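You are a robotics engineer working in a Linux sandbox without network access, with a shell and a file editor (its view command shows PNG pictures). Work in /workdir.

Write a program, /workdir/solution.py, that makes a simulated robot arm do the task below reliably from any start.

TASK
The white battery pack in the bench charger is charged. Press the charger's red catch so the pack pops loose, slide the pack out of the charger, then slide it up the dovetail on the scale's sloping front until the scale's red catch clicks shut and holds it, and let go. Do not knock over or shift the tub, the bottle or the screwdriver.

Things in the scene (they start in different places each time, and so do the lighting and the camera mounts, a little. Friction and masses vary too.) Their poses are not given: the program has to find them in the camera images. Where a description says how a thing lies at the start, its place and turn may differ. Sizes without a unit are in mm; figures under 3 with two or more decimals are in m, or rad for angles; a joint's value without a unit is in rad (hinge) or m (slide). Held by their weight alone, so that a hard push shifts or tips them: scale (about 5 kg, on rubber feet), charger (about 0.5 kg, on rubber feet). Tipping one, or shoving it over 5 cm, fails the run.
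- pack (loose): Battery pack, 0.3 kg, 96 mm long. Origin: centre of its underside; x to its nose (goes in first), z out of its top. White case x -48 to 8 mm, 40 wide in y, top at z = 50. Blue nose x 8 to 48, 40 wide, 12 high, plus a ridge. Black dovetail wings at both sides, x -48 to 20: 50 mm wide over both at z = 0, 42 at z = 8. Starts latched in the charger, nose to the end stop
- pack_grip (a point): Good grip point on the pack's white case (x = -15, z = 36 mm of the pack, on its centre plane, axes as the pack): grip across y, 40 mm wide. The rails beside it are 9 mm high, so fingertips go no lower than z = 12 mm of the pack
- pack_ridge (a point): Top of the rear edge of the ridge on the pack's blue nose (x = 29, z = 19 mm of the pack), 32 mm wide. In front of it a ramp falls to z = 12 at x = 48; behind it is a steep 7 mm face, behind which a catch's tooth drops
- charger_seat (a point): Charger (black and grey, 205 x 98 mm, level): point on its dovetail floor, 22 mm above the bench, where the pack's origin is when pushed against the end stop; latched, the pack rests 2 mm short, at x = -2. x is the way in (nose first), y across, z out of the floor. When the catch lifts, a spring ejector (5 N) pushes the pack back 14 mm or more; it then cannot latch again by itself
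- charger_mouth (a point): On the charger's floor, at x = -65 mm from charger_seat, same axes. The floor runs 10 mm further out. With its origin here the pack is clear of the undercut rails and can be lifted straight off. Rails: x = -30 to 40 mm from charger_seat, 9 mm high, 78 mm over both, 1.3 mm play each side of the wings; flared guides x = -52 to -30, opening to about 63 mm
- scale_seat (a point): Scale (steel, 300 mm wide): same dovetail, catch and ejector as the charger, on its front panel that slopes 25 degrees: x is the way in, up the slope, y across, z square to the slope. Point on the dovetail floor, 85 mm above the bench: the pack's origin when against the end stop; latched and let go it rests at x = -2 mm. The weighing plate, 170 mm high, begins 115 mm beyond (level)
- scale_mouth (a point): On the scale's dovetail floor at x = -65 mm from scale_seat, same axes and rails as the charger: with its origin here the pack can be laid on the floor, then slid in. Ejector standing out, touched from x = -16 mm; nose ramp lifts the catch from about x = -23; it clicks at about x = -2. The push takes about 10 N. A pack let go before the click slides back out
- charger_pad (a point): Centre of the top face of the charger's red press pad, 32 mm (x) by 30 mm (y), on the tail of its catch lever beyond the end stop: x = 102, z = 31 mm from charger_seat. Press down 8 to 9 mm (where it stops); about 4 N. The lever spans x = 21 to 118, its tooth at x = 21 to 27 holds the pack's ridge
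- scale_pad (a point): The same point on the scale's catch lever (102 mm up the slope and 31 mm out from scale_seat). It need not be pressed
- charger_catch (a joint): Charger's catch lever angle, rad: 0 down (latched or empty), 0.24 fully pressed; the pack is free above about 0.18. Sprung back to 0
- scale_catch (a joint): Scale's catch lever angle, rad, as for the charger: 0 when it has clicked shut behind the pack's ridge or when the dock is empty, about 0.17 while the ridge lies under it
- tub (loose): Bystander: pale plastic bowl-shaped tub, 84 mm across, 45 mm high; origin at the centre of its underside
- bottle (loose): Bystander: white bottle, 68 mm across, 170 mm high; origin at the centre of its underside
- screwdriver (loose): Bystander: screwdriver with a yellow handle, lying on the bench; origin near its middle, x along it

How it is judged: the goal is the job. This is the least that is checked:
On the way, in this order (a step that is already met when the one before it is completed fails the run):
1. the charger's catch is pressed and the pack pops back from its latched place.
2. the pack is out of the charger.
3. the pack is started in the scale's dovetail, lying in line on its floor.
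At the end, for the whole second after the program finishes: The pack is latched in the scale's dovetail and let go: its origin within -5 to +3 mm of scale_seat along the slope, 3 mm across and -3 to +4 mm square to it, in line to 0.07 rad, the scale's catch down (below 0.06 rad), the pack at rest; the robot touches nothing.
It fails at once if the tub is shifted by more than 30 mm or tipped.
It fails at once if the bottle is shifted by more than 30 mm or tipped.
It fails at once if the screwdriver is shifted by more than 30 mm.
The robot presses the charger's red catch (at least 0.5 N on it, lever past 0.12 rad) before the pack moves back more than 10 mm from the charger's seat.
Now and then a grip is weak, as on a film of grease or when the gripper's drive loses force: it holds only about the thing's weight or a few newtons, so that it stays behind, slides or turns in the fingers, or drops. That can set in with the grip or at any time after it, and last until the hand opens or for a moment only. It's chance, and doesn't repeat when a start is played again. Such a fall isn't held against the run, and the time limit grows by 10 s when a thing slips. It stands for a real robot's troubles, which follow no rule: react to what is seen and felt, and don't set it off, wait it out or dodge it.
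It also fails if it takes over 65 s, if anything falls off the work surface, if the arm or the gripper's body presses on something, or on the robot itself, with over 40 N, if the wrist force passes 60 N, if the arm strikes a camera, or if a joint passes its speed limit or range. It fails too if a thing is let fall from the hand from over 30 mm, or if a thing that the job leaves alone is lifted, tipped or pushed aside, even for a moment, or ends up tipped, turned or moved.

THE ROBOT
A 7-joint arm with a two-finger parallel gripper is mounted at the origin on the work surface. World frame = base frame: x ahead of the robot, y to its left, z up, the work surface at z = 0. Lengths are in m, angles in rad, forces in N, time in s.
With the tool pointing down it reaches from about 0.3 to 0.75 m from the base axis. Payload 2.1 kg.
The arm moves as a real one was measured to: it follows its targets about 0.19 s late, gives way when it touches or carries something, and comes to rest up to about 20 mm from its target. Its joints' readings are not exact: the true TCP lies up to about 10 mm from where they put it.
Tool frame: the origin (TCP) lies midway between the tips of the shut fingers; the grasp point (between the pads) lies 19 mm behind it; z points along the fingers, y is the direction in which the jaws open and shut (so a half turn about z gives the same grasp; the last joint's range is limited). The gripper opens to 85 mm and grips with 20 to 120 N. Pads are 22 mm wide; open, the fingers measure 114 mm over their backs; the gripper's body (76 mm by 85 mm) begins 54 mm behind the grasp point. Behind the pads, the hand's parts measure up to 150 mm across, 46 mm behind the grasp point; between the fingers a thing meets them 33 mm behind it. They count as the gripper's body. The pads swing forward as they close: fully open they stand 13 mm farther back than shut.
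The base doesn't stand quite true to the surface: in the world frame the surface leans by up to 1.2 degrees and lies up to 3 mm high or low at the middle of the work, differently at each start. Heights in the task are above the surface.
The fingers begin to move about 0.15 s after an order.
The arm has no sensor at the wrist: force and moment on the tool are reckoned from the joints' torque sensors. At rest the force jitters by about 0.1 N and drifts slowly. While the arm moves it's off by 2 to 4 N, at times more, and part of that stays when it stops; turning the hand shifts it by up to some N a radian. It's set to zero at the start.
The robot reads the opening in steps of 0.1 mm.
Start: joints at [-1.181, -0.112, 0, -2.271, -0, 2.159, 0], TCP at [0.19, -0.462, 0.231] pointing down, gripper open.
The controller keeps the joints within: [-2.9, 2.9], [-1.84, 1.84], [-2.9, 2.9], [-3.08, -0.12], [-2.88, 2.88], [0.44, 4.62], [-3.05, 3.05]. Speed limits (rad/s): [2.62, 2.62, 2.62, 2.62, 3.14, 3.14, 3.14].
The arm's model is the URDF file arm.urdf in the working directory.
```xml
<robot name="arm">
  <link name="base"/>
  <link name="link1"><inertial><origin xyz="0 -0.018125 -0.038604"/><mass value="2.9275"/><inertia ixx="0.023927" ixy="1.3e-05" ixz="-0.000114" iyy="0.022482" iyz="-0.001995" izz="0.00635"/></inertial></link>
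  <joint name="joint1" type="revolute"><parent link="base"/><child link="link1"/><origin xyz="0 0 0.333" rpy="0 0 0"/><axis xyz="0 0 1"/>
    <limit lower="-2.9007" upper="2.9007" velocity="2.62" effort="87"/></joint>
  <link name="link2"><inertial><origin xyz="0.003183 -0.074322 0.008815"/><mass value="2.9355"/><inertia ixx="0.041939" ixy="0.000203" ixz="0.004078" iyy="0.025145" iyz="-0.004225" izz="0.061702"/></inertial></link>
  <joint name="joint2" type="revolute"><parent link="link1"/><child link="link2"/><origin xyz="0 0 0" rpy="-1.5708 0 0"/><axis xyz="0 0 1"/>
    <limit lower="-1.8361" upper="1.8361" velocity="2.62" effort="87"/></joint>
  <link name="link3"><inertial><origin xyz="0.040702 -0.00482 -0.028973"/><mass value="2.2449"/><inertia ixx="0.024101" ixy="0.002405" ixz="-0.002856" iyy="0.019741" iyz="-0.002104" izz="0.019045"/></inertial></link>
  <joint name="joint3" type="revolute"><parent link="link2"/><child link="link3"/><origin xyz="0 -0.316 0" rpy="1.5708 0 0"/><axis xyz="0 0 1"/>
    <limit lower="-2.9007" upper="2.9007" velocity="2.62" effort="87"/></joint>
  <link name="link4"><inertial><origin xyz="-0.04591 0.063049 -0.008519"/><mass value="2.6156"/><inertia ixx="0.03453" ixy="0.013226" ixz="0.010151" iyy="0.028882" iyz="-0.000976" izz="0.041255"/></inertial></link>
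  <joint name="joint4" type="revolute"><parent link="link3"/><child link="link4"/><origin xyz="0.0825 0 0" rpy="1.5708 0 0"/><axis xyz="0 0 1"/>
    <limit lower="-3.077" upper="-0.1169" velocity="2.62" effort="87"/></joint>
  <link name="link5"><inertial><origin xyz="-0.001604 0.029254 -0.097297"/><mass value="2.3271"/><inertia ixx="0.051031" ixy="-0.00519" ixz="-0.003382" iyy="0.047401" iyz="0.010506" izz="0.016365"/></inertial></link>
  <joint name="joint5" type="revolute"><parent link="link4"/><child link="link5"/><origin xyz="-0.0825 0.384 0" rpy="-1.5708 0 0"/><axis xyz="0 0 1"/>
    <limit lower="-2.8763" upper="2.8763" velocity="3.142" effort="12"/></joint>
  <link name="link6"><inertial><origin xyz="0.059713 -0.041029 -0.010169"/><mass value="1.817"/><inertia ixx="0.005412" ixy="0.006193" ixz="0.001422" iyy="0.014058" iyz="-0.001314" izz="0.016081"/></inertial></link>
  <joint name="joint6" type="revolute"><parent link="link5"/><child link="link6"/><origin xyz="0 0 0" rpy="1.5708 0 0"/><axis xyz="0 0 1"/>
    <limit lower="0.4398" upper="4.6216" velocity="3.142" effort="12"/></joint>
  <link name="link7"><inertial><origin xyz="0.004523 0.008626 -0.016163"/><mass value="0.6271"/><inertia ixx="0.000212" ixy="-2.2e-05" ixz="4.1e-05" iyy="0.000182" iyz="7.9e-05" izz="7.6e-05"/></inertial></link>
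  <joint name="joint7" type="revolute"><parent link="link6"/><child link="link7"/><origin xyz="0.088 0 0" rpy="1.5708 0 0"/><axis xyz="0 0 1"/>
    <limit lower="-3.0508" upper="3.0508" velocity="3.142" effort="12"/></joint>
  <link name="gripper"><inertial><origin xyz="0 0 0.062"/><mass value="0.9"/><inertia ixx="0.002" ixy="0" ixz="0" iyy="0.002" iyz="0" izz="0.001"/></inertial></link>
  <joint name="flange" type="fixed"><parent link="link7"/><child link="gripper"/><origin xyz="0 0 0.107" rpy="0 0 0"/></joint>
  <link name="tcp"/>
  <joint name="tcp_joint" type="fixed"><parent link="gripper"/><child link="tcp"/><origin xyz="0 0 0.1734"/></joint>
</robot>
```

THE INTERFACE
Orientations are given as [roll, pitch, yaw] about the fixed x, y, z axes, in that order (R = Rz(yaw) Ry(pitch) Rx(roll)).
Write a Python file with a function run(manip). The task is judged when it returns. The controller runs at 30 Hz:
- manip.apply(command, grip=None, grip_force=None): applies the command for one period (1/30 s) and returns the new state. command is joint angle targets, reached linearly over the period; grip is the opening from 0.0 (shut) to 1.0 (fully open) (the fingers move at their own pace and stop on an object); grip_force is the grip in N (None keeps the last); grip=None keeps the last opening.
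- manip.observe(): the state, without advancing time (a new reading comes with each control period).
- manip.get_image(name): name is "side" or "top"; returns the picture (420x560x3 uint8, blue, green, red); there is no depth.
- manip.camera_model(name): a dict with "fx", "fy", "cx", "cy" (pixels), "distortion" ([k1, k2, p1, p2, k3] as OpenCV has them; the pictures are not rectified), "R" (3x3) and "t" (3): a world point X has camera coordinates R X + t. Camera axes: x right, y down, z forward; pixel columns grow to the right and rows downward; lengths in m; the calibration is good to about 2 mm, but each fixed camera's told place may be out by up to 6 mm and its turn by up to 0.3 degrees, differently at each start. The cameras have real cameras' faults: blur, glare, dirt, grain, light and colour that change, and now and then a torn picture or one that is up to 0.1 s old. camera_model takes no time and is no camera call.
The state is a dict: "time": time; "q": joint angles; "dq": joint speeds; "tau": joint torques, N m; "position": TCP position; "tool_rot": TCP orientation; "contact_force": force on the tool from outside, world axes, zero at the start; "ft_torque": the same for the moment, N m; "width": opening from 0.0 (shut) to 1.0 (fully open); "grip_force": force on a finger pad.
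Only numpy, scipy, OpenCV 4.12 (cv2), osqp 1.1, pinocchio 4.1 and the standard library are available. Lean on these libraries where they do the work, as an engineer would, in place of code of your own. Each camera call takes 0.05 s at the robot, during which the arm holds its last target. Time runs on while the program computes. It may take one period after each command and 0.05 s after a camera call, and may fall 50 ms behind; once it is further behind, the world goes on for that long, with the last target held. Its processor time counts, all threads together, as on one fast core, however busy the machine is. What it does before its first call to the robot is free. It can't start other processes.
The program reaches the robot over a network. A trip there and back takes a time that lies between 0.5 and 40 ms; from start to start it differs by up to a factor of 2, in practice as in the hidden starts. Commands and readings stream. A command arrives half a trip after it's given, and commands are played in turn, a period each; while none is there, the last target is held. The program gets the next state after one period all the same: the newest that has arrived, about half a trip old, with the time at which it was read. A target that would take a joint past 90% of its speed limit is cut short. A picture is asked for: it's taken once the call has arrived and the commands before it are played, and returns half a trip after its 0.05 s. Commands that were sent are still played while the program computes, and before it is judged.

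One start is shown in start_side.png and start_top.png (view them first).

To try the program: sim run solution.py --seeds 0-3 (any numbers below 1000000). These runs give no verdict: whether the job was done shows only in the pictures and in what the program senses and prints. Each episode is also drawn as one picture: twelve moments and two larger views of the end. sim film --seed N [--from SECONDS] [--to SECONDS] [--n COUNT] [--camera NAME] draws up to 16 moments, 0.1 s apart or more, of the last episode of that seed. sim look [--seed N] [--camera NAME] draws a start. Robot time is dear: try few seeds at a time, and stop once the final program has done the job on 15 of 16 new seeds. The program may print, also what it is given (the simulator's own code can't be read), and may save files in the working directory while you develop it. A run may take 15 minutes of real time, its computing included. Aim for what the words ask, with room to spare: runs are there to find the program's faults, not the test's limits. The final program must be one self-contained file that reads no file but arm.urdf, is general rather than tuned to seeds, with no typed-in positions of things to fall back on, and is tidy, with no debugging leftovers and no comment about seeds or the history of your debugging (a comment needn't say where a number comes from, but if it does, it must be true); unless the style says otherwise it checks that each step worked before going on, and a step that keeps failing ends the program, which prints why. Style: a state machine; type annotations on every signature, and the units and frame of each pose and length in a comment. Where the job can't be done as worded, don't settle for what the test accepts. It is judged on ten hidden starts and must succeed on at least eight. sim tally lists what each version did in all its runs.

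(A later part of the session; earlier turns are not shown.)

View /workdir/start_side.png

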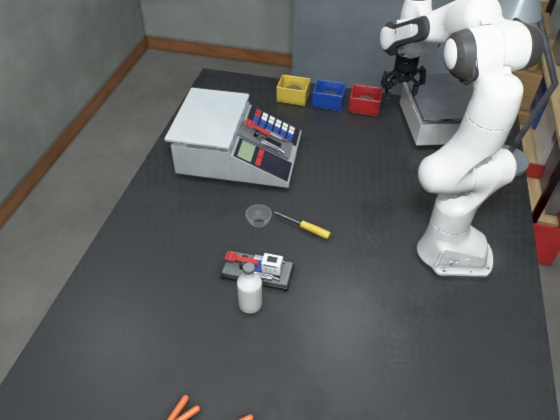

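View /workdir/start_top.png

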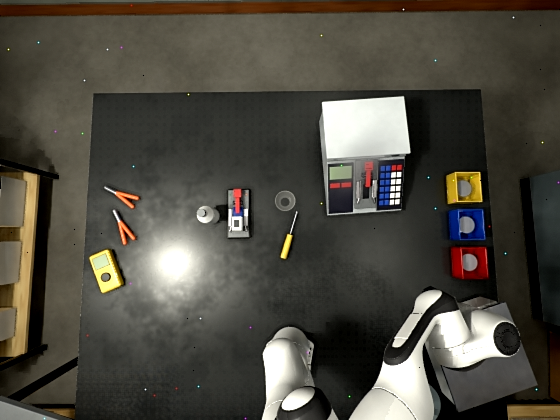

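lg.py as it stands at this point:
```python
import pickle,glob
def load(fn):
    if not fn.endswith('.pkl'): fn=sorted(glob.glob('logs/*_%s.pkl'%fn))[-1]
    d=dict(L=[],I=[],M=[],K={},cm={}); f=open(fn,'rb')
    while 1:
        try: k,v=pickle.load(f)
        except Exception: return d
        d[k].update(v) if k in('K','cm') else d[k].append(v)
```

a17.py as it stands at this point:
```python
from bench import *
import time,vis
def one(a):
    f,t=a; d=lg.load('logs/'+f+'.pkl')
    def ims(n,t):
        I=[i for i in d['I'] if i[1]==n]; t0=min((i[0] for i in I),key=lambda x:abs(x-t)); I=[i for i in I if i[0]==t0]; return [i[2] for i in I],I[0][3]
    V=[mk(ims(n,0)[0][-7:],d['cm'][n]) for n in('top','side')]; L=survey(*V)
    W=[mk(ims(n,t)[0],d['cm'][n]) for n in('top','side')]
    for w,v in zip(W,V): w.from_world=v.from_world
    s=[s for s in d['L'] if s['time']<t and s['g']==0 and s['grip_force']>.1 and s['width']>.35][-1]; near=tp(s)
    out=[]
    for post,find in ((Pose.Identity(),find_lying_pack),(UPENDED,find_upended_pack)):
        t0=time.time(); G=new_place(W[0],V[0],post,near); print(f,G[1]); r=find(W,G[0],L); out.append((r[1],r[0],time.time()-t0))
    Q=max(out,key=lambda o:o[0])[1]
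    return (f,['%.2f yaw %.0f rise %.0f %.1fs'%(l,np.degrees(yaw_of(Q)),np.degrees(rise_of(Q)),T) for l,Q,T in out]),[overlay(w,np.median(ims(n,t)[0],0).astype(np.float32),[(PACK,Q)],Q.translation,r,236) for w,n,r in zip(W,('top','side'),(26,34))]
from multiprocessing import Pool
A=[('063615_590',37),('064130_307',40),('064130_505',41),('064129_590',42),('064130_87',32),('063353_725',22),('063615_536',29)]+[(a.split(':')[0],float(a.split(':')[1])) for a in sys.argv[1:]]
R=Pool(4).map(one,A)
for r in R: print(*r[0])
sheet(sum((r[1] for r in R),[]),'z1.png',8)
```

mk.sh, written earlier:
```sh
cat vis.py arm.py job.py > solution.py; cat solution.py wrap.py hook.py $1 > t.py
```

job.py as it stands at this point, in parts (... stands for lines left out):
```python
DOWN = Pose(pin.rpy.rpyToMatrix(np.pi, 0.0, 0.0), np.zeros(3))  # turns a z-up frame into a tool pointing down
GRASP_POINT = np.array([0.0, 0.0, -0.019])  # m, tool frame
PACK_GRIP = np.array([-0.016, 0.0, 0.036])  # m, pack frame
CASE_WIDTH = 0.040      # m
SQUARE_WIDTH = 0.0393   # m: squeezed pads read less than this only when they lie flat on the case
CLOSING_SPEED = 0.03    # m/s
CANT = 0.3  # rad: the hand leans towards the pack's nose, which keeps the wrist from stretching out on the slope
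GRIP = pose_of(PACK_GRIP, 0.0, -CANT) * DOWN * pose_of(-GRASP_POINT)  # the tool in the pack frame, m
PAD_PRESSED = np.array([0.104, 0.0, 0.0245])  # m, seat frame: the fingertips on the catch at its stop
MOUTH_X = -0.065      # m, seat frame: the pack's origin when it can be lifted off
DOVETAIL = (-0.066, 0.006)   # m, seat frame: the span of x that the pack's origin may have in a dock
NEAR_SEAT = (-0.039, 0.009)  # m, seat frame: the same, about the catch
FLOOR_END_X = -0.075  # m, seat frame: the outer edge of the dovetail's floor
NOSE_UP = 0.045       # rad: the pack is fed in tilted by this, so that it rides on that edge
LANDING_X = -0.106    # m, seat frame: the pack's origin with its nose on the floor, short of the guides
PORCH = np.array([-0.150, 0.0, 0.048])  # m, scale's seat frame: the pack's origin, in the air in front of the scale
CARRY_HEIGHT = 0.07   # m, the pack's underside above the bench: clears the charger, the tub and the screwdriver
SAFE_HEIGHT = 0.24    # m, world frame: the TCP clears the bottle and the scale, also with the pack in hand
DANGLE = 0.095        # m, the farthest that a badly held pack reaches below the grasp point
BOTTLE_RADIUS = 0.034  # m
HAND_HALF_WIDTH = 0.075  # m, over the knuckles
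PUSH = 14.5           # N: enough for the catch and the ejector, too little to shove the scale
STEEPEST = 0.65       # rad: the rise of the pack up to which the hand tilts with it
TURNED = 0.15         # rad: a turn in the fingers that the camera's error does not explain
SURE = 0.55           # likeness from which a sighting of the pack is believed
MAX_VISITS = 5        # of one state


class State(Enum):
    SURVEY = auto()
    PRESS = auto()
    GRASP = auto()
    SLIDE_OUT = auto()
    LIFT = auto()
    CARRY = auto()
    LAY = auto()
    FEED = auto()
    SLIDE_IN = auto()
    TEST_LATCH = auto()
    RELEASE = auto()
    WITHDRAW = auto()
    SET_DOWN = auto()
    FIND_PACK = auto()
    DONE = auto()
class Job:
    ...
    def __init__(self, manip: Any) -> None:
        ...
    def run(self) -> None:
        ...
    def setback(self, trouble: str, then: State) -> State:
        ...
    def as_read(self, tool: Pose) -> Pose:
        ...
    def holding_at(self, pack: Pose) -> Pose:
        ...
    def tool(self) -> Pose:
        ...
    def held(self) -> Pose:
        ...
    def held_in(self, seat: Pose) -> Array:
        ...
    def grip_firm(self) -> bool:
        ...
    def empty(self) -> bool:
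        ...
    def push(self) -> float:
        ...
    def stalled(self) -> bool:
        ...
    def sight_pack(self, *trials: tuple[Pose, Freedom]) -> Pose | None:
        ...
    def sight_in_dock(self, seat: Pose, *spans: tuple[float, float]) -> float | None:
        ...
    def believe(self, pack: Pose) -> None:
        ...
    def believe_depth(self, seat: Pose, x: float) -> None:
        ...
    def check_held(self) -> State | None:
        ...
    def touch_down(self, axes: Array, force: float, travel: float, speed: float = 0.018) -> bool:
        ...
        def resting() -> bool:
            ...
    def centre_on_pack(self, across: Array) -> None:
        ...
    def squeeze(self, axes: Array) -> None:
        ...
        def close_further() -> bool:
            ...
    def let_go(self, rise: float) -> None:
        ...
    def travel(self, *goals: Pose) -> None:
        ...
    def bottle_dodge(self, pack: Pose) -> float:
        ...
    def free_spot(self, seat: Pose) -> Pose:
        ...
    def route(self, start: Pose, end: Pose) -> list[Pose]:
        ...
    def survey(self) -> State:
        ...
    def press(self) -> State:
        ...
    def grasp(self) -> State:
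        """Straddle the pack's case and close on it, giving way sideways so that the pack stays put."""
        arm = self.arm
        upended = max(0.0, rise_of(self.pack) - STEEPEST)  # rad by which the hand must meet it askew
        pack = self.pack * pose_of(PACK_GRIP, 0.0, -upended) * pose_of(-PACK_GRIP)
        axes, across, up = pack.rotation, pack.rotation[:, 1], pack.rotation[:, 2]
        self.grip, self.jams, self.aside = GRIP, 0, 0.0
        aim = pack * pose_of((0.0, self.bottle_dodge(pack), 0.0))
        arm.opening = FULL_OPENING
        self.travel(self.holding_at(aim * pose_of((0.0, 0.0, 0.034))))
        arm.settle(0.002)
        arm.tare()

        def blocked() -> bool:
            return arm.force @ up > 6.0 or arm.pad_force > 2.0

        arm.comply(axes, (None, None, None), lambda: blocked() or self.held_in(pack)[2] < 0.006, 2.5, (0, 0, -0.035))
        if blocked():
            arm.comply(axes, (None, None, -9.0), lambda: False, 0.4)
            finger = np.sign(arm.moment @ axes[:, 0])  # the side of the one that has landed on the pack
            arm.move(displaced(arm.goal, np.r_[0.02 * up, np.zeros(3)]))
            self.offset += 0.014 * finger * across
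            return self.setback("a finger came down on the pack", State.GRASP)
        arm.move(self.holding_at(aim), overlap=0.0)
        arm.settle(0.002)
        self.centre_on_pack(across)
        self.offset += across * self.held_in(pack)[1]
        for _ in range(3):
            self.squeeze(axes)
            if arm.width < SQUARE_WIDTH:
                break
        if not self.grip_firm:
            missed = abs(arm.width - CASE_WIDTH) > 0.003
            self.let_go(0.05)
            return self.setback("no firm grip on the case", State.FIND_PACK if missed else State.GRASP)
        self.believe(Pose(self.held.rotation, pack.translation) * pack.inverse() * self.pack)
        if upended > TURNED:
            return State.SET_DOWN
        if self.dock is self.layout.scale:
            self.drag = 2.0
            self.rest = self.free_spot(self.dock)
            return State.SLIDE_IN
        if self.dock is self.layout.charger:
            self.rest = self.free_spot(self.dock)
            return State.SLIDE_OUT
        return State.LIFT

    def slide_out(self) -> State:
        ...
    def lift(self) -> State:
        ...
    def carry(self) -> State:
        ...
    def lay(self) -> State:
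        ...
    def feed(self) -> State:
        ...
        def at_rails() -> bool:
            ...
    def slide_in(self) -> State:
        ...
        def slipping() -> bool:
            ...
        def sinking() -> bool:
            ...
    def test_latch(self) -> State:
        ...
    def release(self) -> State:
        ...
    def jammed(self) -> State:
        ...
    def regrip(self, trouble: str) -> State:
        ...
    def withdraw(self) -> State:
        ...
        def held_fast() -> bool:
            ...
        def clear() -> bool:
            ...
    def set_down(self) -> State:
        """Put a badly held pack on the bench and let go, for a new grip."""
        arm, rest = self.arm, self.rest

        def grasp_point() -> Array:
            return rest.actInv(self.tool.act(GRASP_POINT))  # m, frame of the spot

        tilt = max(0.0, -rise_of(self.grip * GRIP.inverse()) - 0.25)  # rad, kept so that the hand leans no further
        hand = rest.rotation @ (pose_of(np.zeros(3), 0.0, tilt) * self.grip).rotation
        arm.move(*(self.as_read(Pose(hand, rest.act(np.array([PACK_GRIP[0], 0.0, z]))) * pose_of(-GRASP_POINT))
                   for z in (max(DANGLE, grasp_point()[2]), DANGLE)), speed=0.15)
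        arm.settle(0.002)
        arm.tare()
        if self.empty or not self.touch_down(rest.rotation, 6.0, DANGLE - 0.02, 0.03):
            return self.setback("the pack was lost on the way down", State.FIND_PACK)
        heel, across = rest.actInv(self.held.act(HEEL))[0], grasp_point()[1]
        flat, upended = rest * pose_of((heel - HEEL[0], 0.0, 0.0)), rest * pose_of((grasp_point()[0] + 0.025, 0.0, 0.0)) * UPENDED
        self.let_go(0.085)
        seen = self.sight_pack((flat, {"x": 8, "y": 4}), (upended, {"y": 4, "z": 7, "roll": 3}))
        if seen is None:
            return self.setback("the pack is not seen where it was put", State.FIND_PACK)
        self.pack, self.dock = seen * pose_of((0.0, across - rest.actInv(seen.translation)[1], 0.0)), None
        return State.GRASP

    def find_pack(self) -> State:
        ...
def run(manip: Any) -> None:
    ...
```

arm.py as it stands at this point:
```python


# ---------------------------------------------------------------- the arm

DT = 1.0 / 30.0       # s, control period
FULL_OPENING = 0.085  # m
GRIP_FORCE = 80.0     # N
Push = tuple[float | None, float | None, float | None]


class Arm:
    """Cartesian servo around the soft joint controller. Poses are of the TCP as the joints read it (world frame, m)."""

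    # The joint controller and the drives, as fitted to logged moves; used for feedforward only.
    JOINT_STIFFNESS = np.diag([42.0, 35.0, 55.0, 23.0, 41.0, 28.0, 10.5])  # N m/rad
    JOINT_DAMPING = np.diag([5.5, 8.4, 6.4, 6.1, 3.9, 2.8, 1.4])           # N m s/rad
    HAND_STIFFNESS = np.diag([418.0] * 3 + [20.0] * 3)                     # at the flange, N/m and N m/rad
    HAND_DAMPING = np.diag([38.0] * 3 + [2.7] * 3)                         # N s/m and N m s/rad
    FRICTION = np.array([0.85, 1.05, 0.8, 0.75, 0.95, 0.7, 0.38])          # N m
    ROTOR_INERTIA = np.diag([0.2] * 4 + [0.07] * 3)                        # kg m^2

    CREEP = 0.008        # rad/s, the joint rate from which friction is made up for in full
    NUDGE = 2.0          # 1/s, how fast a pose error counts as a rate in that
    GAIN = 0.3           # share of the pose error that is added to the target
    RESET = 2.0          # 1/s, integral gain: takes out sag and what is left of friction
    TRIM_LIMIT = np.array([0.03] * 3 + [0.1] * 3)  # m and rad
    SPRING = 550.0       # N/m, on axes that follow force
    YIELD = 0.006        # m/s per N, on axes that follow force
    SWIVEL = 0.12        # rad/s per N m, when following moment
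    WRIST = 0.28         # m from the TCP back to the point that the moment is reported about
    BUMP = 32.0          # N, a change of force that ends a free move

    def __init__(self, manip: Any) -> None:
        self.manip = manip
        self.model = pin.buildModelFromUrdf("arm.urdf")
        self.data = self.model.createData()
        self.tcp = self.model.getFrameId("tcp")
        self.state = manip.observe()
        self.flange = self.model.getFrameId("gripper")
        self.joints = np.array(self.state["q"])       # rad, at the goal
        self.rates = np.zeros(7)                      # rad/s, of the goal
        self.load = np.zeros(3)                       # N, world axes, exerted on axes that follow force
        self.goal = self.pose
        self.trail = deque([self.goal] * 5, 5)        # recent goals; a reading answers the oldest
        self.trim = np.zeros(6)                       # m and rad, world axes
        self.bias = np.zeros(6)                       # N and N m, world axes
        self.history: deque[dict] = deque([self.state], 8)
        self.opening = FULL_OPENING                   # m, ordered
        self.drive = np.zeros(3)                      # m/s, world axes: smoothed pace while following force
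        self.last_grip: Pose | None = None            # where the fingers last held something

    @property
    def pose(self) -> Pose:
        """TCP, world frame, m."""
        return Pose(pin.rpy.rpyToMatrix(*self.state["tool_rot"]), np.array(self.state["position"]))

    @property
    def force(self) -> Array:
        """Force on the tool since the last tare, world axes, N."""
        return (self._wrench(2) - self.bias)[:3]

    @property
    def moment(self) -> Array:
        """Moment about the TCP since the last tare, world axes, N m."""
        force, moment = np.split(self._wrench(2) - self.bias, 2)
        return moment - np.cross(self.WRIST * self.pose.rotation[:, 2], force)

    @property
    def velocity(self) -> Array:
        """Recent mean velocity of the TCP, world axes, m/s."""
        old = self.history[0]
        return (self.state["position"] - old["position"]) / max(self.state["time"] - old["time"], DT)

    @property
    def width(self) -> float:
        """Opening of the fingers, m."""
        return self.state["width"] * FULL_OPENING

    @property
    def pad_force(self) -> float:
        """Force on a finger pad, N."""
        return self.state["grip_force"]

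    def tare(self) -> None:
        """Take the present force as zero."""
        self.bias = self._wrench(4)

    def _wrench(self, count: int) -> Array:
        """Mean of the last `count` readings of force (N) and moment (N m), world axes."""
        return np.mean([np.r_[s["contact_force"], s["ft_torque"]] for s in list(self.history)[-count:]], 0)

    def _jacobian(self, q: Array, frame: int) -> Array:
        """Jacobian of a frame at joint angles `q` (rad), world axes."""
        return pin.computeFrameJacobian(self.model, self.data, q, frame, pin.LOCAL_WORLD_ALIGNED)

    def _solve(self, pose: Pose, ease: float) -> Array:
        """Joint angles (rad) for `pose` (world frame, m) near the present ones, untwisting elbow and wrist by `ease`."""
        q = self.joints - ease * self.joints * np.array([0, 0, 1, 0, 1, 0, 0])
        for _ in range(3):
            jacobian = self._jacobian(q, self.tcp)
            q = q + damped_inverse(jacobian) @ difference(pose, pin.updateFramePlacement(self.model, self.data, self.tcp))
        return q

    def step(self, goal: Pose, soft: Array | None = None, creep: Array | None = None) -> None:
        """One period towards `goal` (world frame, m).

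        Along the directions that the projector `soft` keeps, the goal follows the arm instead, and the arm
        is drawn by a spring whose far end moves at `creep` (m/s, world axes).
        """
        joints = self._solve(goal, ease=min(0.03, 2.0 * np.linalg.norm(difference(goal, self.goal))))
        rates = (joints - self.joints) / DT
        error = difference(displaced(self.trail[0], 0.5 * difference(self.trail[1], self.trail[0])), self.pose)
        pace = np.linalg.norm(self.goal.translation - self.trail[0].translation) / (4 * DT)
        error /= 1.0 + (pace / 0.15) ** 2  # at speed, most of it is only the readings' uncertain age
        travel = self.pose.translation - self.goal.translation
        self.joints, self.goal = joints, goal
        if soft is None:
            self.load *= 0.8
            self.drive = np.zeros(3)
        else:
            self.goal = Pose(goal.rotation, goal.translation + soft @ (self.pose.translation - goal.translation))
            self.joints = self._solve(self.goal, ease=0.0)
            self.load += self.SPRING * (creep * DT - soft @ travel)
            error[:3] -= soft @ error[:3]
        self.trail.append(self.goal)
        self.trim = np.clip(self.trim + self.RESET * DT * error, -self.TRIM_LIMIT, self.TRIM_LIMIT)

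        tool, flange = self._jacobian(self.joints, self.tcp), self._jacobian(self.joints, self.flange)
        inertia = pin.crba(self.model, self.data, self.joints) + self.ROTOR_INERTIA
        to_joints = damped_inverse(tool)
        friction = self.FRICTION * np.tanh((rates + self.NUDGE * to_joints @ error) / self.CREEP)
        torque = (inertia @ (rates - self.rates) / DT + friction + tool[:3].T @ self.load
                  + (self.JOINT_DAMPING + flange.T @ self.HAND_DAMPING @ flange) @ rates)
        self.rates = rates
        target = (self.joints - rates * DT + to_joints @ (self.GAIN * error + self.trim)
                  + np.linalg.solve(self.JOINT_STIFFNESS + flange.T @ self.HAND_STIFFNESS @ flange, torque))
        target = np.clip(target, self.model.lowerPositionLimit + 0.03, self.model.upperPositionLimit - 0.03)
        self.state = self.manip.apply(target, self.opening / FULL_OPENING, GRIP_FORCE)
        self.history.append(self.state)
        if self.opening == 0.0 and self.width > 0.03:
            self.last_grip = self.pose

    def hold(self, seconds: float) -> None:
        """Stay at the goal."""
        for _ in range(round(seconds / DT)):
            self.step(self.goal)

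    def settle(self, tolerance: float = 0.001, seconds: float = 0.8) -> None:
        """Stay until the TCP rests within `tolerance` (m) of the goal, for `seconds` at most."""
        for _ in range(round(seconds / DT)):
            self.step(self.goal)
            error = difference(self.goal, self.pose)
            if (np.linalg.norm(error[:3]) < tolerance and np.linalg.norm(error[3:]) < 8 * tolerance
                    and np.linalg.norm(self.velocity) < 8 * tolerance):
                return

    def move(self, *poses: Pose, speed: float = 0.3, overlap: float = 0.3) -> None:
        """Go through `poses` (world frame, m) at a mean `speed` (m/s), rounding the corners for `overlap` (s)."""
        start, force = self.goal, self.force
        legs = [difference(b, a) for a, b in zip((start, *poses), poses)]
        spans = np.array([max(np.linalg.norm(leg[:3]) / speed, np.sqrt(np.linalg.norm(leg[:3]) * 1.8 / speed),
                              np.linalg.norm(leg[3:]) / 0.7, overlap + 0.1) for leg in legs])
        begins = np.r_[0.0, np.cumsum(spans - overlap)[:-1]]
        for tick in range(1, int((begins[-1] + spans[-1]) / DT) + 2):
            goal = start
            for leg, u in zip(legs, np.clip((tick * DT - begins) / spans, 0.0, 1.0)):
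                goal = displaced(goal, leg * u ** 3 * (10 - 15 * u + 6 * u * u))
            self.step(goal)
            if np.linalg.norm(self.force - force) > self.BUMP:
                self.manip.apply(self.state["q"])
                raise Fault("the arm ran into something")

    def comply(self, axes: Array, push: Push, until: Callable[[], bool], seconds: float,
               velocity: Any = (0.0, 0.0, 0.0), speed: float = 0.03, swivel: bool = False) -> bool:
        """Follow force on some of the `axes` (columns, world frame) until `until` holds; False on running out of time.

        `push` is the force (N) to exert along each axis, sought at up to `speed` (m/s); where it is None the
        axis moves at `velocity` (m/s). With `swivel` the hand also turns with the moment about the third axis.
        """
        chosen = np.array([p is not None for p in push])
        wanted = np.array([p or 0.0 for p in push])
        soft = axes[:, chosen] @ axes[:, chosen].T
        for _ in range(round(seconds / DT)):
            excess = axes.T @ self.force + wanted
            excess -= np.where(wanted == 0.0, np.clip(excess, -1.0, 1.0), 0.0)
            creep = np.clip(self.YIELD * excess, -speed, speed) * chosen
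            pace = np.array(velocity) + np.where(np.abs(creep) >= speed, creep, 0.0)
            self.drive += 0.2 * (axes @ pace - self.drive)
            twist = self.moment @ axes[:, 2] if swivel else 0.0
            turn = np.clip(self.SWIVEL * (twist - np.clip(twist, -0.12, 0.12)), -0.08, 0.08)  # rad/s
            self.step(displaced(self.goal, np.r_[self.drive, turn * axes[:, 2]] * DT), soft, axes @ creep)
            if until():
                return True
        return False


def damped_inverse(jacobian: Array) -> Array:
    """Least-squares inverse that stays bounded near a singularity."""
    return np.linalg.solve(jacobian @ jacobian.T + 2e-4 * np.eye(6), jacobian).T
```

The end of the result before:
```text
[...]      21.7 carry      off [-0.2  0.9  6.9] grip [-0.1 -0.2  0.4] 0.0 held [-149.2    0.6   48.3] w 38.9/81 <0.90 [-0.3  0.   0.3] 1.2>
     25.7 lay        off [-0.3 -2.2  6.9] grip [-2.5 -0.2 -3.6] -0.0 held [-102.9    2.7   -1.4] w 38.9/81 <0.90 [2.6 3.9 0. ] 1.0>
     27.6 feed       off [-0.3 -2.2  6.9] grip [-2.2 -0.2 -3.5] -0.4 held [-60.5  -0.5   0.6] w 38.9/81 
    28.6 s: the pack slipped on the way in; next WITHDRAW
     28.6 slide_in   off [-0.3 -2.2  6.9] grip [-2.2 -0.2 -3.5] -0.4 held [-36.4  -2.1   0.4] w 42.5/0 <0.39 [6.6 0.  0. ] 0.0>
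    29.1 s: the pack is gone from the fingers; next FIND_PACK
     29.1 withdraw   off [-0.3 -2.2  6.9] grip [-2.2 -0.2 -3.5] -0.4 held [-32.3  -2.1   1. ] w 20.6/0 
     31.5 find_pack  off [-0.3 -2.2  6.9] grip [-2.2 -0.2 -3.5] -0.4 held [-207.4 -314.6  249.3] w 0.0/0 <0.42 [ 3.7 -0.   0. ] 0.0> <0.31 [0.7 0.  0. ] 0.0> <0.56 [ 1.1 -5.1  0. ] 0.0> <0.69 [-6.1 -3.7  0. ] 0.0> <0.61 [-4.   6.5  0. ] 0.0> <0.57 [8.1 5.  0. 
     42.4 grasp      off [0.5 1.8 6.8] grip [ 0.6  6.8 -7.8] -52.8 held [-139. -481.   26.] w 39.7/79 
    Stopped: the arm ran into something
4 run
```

```bash
cd /workdir; python3 -c "
import lg,numpy as np
np.set_printoptions(precision=2,suppress=True,linewidth=200)
for k,a,b in (('505',31,45),('87',35,50)):
  d=lg.load(k)
  for s in d['L'][::12]:
    if a<s['time']<b: print(round(s['time'],1),s['q'],s['position'],round(s['width']*85,1),s['contact_force'].round(0))
"; sim film --seed 25 --from 31 --to 44.4 --n 12 --camera side
```

View /workdir/pics/part_3_25.png

```text
31.0 [-0.71 -0.2  -0.36 -2.33 -0.07  2.15 -0.  ] [ 0.23 -0.42  0.24] 0.0 [-1.  0.  1.]
31.4 [-0.81 -0.14 -0.36 -2.26 -0.05  2.12  0.04] [ 0.19 -0.46  0.24] 0.0 [-2.  1.  2.]
33.2 [-0.82 -0.17 -0.34 -2.3  -0.06  2.14  0.03] [ 0.19 -0.45  0.24] 26.9 [-2. -1.  1.]
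33.6 [-0.78 -0.49 -0.22 -2.63 -0.05  2.27 -0.13] [ 0.23 -0.34  0.24] 83.8 [-1. -0.  1.]
34.0 [-0.57 -0.85 -0.11 -2.93  0.02  2.36 -0.31] [ 0.29 -0.2   0.24] 85.0 [-0.  1.  2.]
34.4 [-0.47 -0.9  -0.08 -3.05  0.06  2.49 -0.36] [ 0.31 -0.16  0.22] 85.0 [-2.  1.  2.]
34.8 [-0.28 -0.44 -0.25 -3.07  0.13  3.07 -0.45] [ 0.35 -0.18  0.14] 85.0 [ 0. -1.  3.]
35.2 [ 0.24 -0.17 -0.82 -3.06  0.01  3.38 -0.41] [ 0.35 -0.19  0.08] 85.0 [-1.  1.  2.]
35.6 [ 0.35 -0.15 -0.91 -3.06 -0.02  3.36 -0.36] [ 0.35 -0.18  0.07] 85.0 [-0. -0.  1.]
36.0 [ 0.33 -0.15 -0.9  -3.06 -0.02  3.34 -0.36] [ 0.34 -0.18  0.06] 85.0 [ 0. -0.  2.]
36.4 [ 0.63 -0.1  -1.27 -3.06 -0.24  3.33 -0.21] [ 0.33 -0.17  0.04] 85.0 [-1. -1.  1.]
36.8 [ 1.33 -0.16 -1.9  -3.05  0.02  3.4  -0.41] [ 0.33 -0.16  0.02] 85.0 [-0. -0.  2.]
37.2 [ 1.56 -0.21 -2.06 -3.05  0.2   3.48 -0.53] [ 0.33 -0.16  0.02] 85.0 [-0.  1.  1.]
37.6 [ 1.56 -0.19 -2.06 -3.05  0.19  3.48 -0.52] [ 0.33 -0.16  0.02] 85.0 [-0.  1.  1.]
38.0 [ 1.55 -0.19 -2.05 -3.05  0.19  3.48 -0.51] [ 0.33 -0.16  0.02] 83.2 [-1. -0.  1.]
38.4 [ 1.55 -0.19 -2.04 -3.05  0.19  3.48 -0.51] [ 0.33 -0.16  0.02] 71.2 [-1. -0.  1.]
38.8 [ 1.55 -0.19 -2.04 -3.05  0.19  3.48 -0.51] [ 0.33 -0.16  0.02] 59.3 [-1. -1.  1.]
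39.2 [ 1.55 -0.19 -2.04 -3.05  0.19  3.48 -0.51] [ 0.33 -0.16  0.02] 47.2 [-2. -0.  2.]
39.6 [ 1.55 -0.18 -2.04 -3.05  0.19  3.48 -0.51] [ 0.33 -0.16  0.02] 41.5 [-1. -0. -2.]
40.0 [ 1.58 -0.18 -2.04 -3.05  0.22  3.48 -0.51] [ 0.34 -0.16  0.02] 41.8 [-2. -1.  3.]
40.4 [ 1.58 -0.18 -2.04 -3.05  0.22  3.48 -0.51] [ 0.34 -0.16  0.02] 41.8 [-2. -1.  3.]
40.8 [ 1.58 -0.18 -2.04 -3.05  0.22  3.48 -0.51] [ 0.34 -0.16  0.02] 45.6 [-2. -1.  1.]
41.2 [ 1.59 -0.18 -2.04 -3.05  0.22  3.48 -0.51] [ 0.34 -0.15  0.02] 40.8 [-2. -1.  3.]
41.6 [ 1.59 -0.18 -2.04 -3.05  0.22  3.48 -0.51] [ 0.34 -0.15  0.02] 40.0 [-2. -1.  0.]
42.0 [ 1.6  -0.18 -2.04 -3.05  0.23  3.48 -0.51] [ 0.34 -0.15  0.02] 43.2 [-2. -1.  1.]
42.4 [ 1.61 -0.18 -2.05 -3.05  0.23  3.48 -0.51] [ 0.34 -0.15  0.02] 39.7 [-1.  0.  3.]
42.8 [ 1.41 -0.11 -1.83 -3.04  0.21  3.36 -0.44] [ 0.33 -0.15  0.02] 39.7 [ 1. -1.  4.]
35.3 [-0.48 -0.17 -0.67 -2.27 -0.12  2.11  0.09] [ 0.19 -0.45  0.24] 0.0 [-2.  0.  0.]
37.1 [-0.49 -0.17 -0.67 -2.27 -0.12  2.12  0.09] [ 0.19 -0.46  0.24] 18.2 [-0. -1. -0.]
37.5 [-0.55 -0.36 -0.51 -2.46 -0.17  2.15  0.09] [ 0.21 -0.39  0.24] 76.5 [-2. -1. -1.]
37.9 [-0.47 -0.75 -0.24 -2.8  -0.12  2.15  0.08] [ 0.27 -0.21  0.24] 85.0 [-0. -2. -1.]
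38.3 [-0.05 -0.86  0.08 -2.91  0.1   2.27  0.17] [0.34 0.01 0.24] 85.0 [ 1. -2. -0.]
38.7 [ 0.22 -0.49  0.28 -2.7   0.12  2.52  0.22] [0.4  0.2  0.24] 85.0 [-0. -1. -0.]
39.1 [ 0.3  -0.27  0.35 -2.53  0.01  2.6   0.26] [0.42 0.3  0.24] 85.0 [ 0. -2. -1.]
39.5 [ 0.28 -0.11  0.37 -2.55 -0.13  2.79  0.37] [0.43 0.32 0.18] 85.0 [ 0. -3.  1.]
39.9 [ 0.4   0.21  0.15 -2.51 -0.78  3.03  0.9 ] [0.43 0.32 0.07] 85.0 [ 2. -2. -2.]
40.3 [ 0.45  0.24  0.09 -2.5  -0.88  3.07  0.99] [0.43 0.32 0.05] 85.0 [-0. -2. -0.]
40.7 [ 0.45  0.25  0.09 -2.5  -0.88  3.07  0.99] [0.43 0.32 0.05] 85.0 [-1. -2. -1.]
41.1 [ 0.47  0.28  0.06 -2.48 -0.89  3.08  1.01] [0.43 0.32 0.04] 85.0 [ 0. -2. -1.]
41.5 [ 0.5   0.32  0.03 -2.44 -0.92  3.09  1.03] [0.44 0.32 0.03] 85.0 [ 1. -2. -0.]
41.9 [ 0.52  0.36 -0.   -2.41 -0.93  3.1   1.04] [0.45 0.33 0.02] 85.0 [ 1. -1. -1.]
42.3 [ 0.52  0.36 -0.   -2.41 -0.93  3.1   1.04] [0.45 0.33 0.02] 81.1 [ 1. -2.  0.]
42.7 [ 0.52  0.36 -0.   -2.41 -0.93  3.1   1.04] [0.45 0.33 0.02] 69.1 [ 1. -2.  0.]
43.1 [ 0.52  0.36 -0.   -2.41 -0.93  3.1   1.04] [0.45 0.33 0.02] 57.1 [ 1. -2. -0.]
43.5 [ 0.52  0.36 -0.   -2.41 -0.93  3.1   1.04] [0.45 0.33 0.02] 45.2 [ 1. -3. -1.]
43.9 [ 0.52  0.36 -0.   -2.41 -0.93  3.1   1.04] [0.45 0.33 0.02] 41.1 [-0. -2. -1.]
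44.3 [ 0.52  0.36 -0.01 -2.41 -0.93  3.11  1.04] [0.45 0.33 0.02] 41.1 [ 0. -1. -1.]
44.7 [ 0.52  0.36 -0.01 -2.41 -0.93  3.11  1.04] [0.45 0.33 0.02] 38.8 [-0. -1.  1.]
45.1 [ 0.36  0.34  0.19 -2.42 -0.66  3.    0.81] [0.44 0.33 0.03] 38.8 [ 2. -2. -2.]
45.5 [ 0.19  0.33  0.45 -2.26 -0.06  2.45  0.49] [0.39 0.33 0.05] 38.8 [ 1. -1. -4.]
45.9 [ 0.22  0.4   0.43 -2.06  0.14  2.02  0.51] [0.35 0.34 0.08] 38.8 [ 1. -2. -4.]
46.3 [ 0.23  0.41  0.41 -2.03  0.17  1.96  0.52] [0.34 0.33 0.09] 38.8 [ 0. -1. -4.]
46.7 [ 0.23  0.43  0.41 -2.03  0.17  1.97  0.52] [0.34 0.33 0.08] 38.8 [ 1. -0. -3.]
47.1 [ 0.23  0.44  0.41 -2.03  0.17  1.99  0.52] [0.34 0.33 0.07] 38.8 [ 1. -2. -3.]
47.5 [ 0.24  0.46  0.4  -2.03  0.16  2.01  0.52] [0.34 0.34 0.06] 38.8 [ 0. -1. -3.]
47.9 [ 0.25  0.49  0.39 -2.03  0.15  2.03  0.52] [0.34 0.34 0.05] 38.8 [ 1. -3.  1.]
48.3 [ 0.25  0.49  0.39 -2.03  0.15  2.03  0.52] [0.34 0.34 0.05] 51.9 [ 0. -3. -1.]
48.7 [ 0.25  0.48  0.39 -2.01  0.15  2.01  0.52] [0.35 0.34 0.06] 66.0 [-1. -1. -2.]
49.1 [ 0.25  0.45  0.37 -1.89  0.15  1.85  0.52] [0.38 0.34 0.11] 66.0 [-0. -2.  0.]
49.8 [ 0.25  0.45  0.36 -1.86  0.15  1.82  0.52] [0.39 0.34 0.12] 66.0 [ 1. -2. -1.]
picture: /workdir/pics/part_3_25.png
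```

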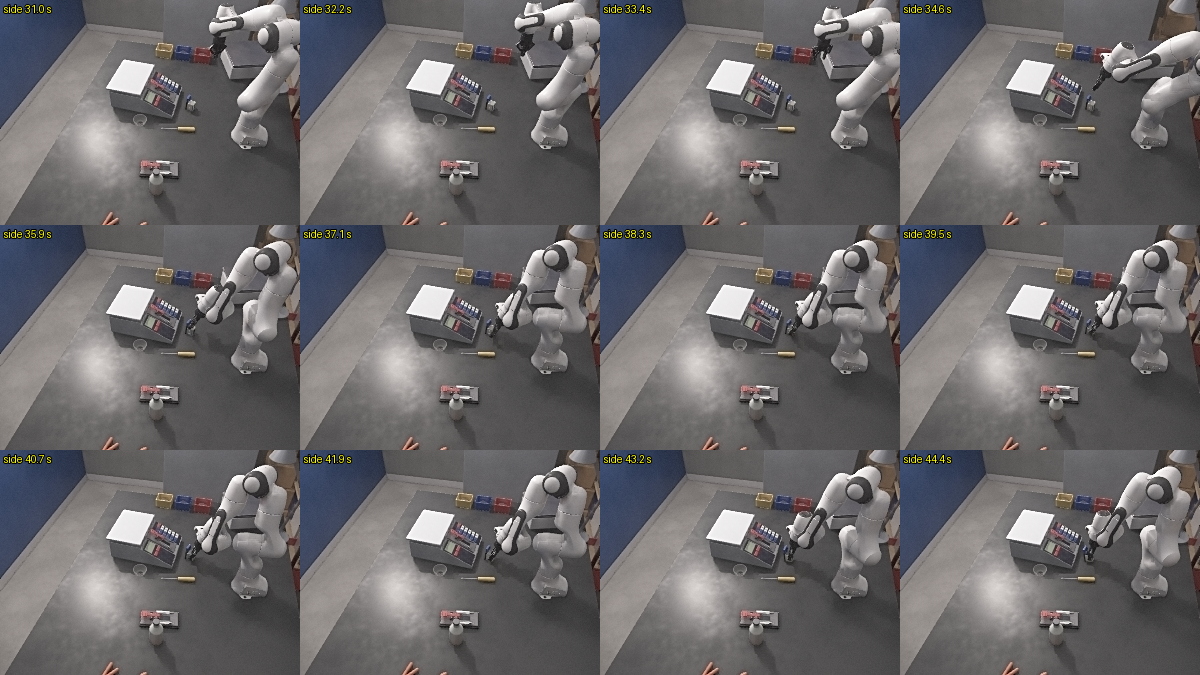

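```bash
cd /workdir; sim tally | tail -2; python3 - <<'E'
def rep(a,b):
    global s
    assert s.count(a)==1,(s.count(a),a)
    s=s.replace(a,b)
s=open('job.py').read()
rep("STEEPEST = 0.65 ","STEEPEST = 0.45 ")
rep('''pose_of(PACK_GRIP, 0.0, -upended) * pose_of(-PACK_GRIP)''','''pose_of(PACK_GRIP + (0.011 * upended, 0.0, 0.0), 0.0, -upended) * pose_of(-PACK_GRIP)''')
rep("GRIP.inverse()) - 0.25)","GRIP.inverse()) - 0.65)")
open('job.py','w').write(s)
s=open('arm.py').read()
rep('''        rates = (joints - self.joints) / DT
''','''        if np.any((joints < self.model.lowerPositionLimit) | (joints > self.model.upperPositionLimit)):
            raise Fault("the goal is out of the arm's reach")
        rates = (joints - self.joints) / DT
''')
open('arm.py','w').write(s)
E
(echo "MODES=[('slide_in',0.3,0.6,0,0),('slide_in',0.3,99,2.0,1)]"; cat inj.py) > i1.py
rm -rf slots; mkdir slots; sh mk.sh i1.py; sim run t.py --seeds 25,26 | grep -v drawn | cut -c1-220; sim tally | tail -2
```

```text
version 13, t.py: 4 runs, on seeds 22-25; peak wrist force 39 N, highest fall 10 mm, largest shift of a thing to be left alone 0 mm
The program as it stands hasn't run.
seed 25: ran (64.88 s, 1.53 s of it while the program computed)
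  peaks (forces smoothed over 0.04 s; joint_speed as a share of its limit): {'wrist_N': 13.73, 'joint_speed': 0.52}
  printed:
    logs/064844_505.pkl
    MODE ('slide_in', 0.3, 0.6, 0, 0)
     C [406.8 334.5  19.4] S [ 505.4 -180.8   86.2] bottle [ 35.  113.1 -22. ] True
      9.9 press      off [0.  0.  6.8] grip [0. 0. 0.] 0.0 held [-49.4   0.2  76.2] w 7.9/0 <0.90 [-20.5   0.    0. ] 0.0>
     15.1 grasp      off [-0.2  0.9  6.8] grip [-0.5  0.   0.4] 0.0 held [-50.5   0.   -0. ] w 39.1/79 
     16.0 slide_out  off [-0.2  0.9  6.8] grip [0.4 0.  0.4] 0.0 held [-68.7  -0.7   0.1] w 39.1/79 <0.87 [-0.9 -0.   0. ] 0.0>
     17.4 lift       off [-0.2  0.9  6.8] grip [0.4 0.  0.4] -0.0 held [-71.7  -2.4  46.6] w 39.0/79 <0.88 [ 0.7  0.  -3.2] 2.7>
     20.7 carry      off [-0.2  0.9  6.8] grip [0.4 0.  0.4] -0.0 held [-149.3    0.6   48.3] w 39.0/79 <0.89 [0.1 0.  0.7] 3.0>
     24.5 lay        off [-0.2 -0.4  6.8] grip [-2.3  0.  -3.8] 0.0 held [-102.9    1.    -1.4] w 39.0/80 <0.88 [3.1 2.6 0. ] 1.8>
     26.4 feed       off [-0.2 -0.4  6.8] grip [-2.4  0.  -3.7] 0.1 held [-61.1  -0.5   0.5] w 39.0/80 
    27.3 s: the pack slipped on the way in; next WITHDRAW
     27.3 slide_in   off [-0.2 -0.4  6.8] grip [-2.4  0.  -3.7] 0.1 held [-34.4  -1.1   1.3] w 42.5/0 <0.40 [ 6.8  0.  -0. ] 0.0>
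    27.9 s: the pack is gone from the fingers; next FIND_PACK
     27.9 withdraw   off [-0.2 -0.4  6.8] grip [-2.4  0.  -3.7] 0.1 held [-30.8  -0.8  -0.3] w 20.6/0 
     30.2 find_pack  off [-0.2 -0.4  6.8] grip [-2.4  0.  -3.7] 0.1 held [-206.7 -316.4  249.8] w 0.0/0 <0.45 [3.7 0.  0. ] 0.0> <0.32 [ 0.7  0.  -0. ] 0.0> <0.54 [-3.3 -5.7  0. ] 0.0> <0.69 [-6.2 -3.6  0. ] 0.0> <0.52 [
     38.9 grasp      off [-1.   2.5  6.8] grip [12.8  0.1 -1.7] -64.0 held [-129.4 -480.5   25.9] w 38.8/79 
     43.7 set_down   off [-1.   2.5  6.8] grip [12.8  0.1 -1.7] -64.0 held [-129.6   -1.3   53.7] w 66.0/0 <0.88 [-9.   4.8  0. ] 0.0>
     49.8 grasp      off [-1.   2.9  6.8] grip [ 0.7 -0.4  0.7] 0.0 held [-202.3 -476.8  -22. ] w 38.9/80 
     51.1 lift       off [-1.   2.9  6.8] grip [ 0.7 -0.4  0.7] 0.0 held [-204.  -477.2   45.9] w 38.9/80 <0.89 [ 0.9  0.  -3.8] 1.0>
     52.3 carry      off [-1.   2.9  6.8] grip [ 0.7 -0.4  0.7] -0.0 held [-151.3   -0.7   47.7] w 38.9/80 <0.90 [-1.9  0.  -0.5] 1.9>
     56.0 lay        off [-1.2 -0.3  6.8] grip [ 0.5 -0.4 -3.1] -0.0 held [-105.3    2.4   -1.5] w 38.9/80 <0.89 [0.5 4.4 0. ] 1.9>
     57.9 feed       off [-1.2 -0.3  6.8] grip [ 0.3 -0.4 -3.2] 0.4 held [-61.5   0.2   0.4] w 38.9/80 
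     60.8 slide_in   off [-1.2 -0.3  6.8] grip [ 0.3 -0.4 -3.2] 0.4 held [-2.3 -3.   0.3] w 38.9/80 
     61.9 test_latch off [-1.2 -0.3  6.8] grip [ 0.3 -0.4 -3.2] 0.4 held [-3.4 -3.5  0.2] w 38.9/80 
     63.3 release    off [-1.2 -0.3  6.8] grip [ 0.3 -0.4 -3.2] 0.4 held [24.4 -3.7 85.3] w 66.0/0 <0.85 [13.1  0.   0. ] 0.0>
    The pack is latched in the scale.
seed 26: stopped at 65.00 s: out of time (65.0 s, 4.71 s of it while the program computed)
  peaks (forces smoothed over 0.04 s; joint_speed as a share of its limit): {'wrist_N': 10.5, 'joint_speed': 0.48}
  printed:
    logs/064845_859.pkl
    MODE ('slide_in', 0.3, 99, 2.0, 1)
     C [489.5 246.2  21.4] S [ 562.2 -264.4   85.4] bottle [ 10.7 113.5 -22. ] True
      9.2 press      off [0.  0.  2.3] grip [0. 0. 0.] 0.0 held [-45.2  -5.8  75.9] w 7.9/0 <0.90 [-16.   0.   0.] -0.0>
     14.4 grasp      off [-1.4 -7.   2.3] grip [-0.3  0.3  0.3] 0.0 held [-46.  -0.   0.] w 39.0/79 
     15.4 slide_out  off [-1.4 -7.   2.3] grip [1.7 0.3 0.3] 0.0 held [-69.6  -1.7  -0.2] w 39.0/79 <0.64 [-2.  0.  0.] -0.0> <0.55 [6.4 0.  0. ] -0.0>
     16.9 lift       off [-1.4 -7.   2.3] grip [1.7 0.3 0.3] 0.0 held [-72.1  -3.9  46.9] w 38.9/80 <0.77 [ 1.2 -0.   4.4] -0.6> <0.77 [ 1.2 -0.   4.4] -0.6> <0.28 [-15.1   0.    7. ] 16.8>
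     21.0 carry      off [-1.4 -7.   2.3] grip [1.7 0.3 0.3] 0.0 held [-149.2    0.1   46.8] w 38.9/80 <0.93 [ 1.4 -0.  -3.7] 1.2>
     24.5 lay        off [ -1.1 -10.4   2.3] grip [-3.5  0.3  0.1] 0.0 held [-100.     2.3   -1. ] w 38.9/80 <0.93 [ 5.6  5.  -0. ] 1.8>
     26.2 feed       off [ -1.1 -10.4   2.3] grip [-2.8  0.3  1. ] -1.1 held [-62.   -0.1   0.9] w 38.9/80 
    LOST 28.425
    28.5 s: the pack slipped on the way in; next WITHDRAW
     28.5 slide_in   off [ -1.1 -10.4   2.3] grip [-2.8  0.3  1. ] -1.1 held [5.6 2.8 0.9] w 40.5/0 <0.32 [2.5 0.  0. ] -0.0>
    28.8 s: the pack is gone from the fingers; next FIND_PACK
     28.8 withdraw   off [ -1.1 -10.4   2.3] grip [-2.8  0.3  1. ] -1.1 held [8.9 2.9 2.4] w 19.9/0 
     31.2 find_pack  off [ -1.1 -10.4   2.3] grip [-2.8  0.3  1. ] -1.1 held [-283.4 -176.4  290. ] w 0.0/0 <0.49 [4.4 0.  0. ] -0.0> <0.23 [33.  0.  0.] -0.0> <0.73 [ 3.4 -5.2  0. ] 0.0> <0.70 [4.8 7.7 0. ] 0.0> <0.76 [
    42.8 s: no firm grip on the case; next FIND_PACK
     42.8 grasp      off [ -1.4 -10.4   2.2] grip [0. 0. 0.] 0.0 held [  87.7 -532.    62.7] w 66.0/0 
     47.3 find_pack  off [ -1.4 -10.4   2.2] grip [0. 0. 0.] 0.0 held [-284.3 -173.5  288.5] w 66.0/0 <0.48 [ 4.3 -0.   0. ] -0.0> <0.23 [33.  0.  0.] -0.0> <0.75 [ 6.8 -5.5  0. ] 0.0> <0.71 [6.  1.6 0. ] 0.0> <0.79 [-8.
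    59.1 s: no firm grip on the case; next FIND_PACK
     59.1 grasp      off [ -1.6 -10.4   2.1] grip [0. 0. 0.] 0.0 held [  87.1 -529.5   64.3] w 66.0/0 
     63.6 find_pack  off [ -1.6 -10.4   2.1] grip [0. 0. 0.] 0.0 held [-284.9 -173.8  288.9] w 66.0/0 <0.48 [ 4.3 -0.   0. ] -0.0> <0.23 [33.  0.  0.] -0.0> <0.75 [ 6.8 -5.4  0. ] 0.0> <0.71 [6.  1.6 0. ] 0.0> <0.78 [-8.
2 run
version 14, t.py: 2 runs, on seeds 25-26; peak wrist force 14 N, highest fall 8 mm, largest shift of a thing to be left alone 0 mm
The program as it stands hasn't run.
```

```bash
cd /workdir; export OMP_NUM_THREADS=1 OPENBLAS_NUM_THREADS=1; python3 a17.py 064845_859:31 | grep 859
```

View /workdir/z1.png

```text
064845_859 0.7611644268035889
064845_859 0.7508304119110107
064130_87 0.6638051271438599
064845_859 ['0.75 yaw 85 rise 21 1.3s', '0.61 yaw -60 rise 90 0.7s']
```

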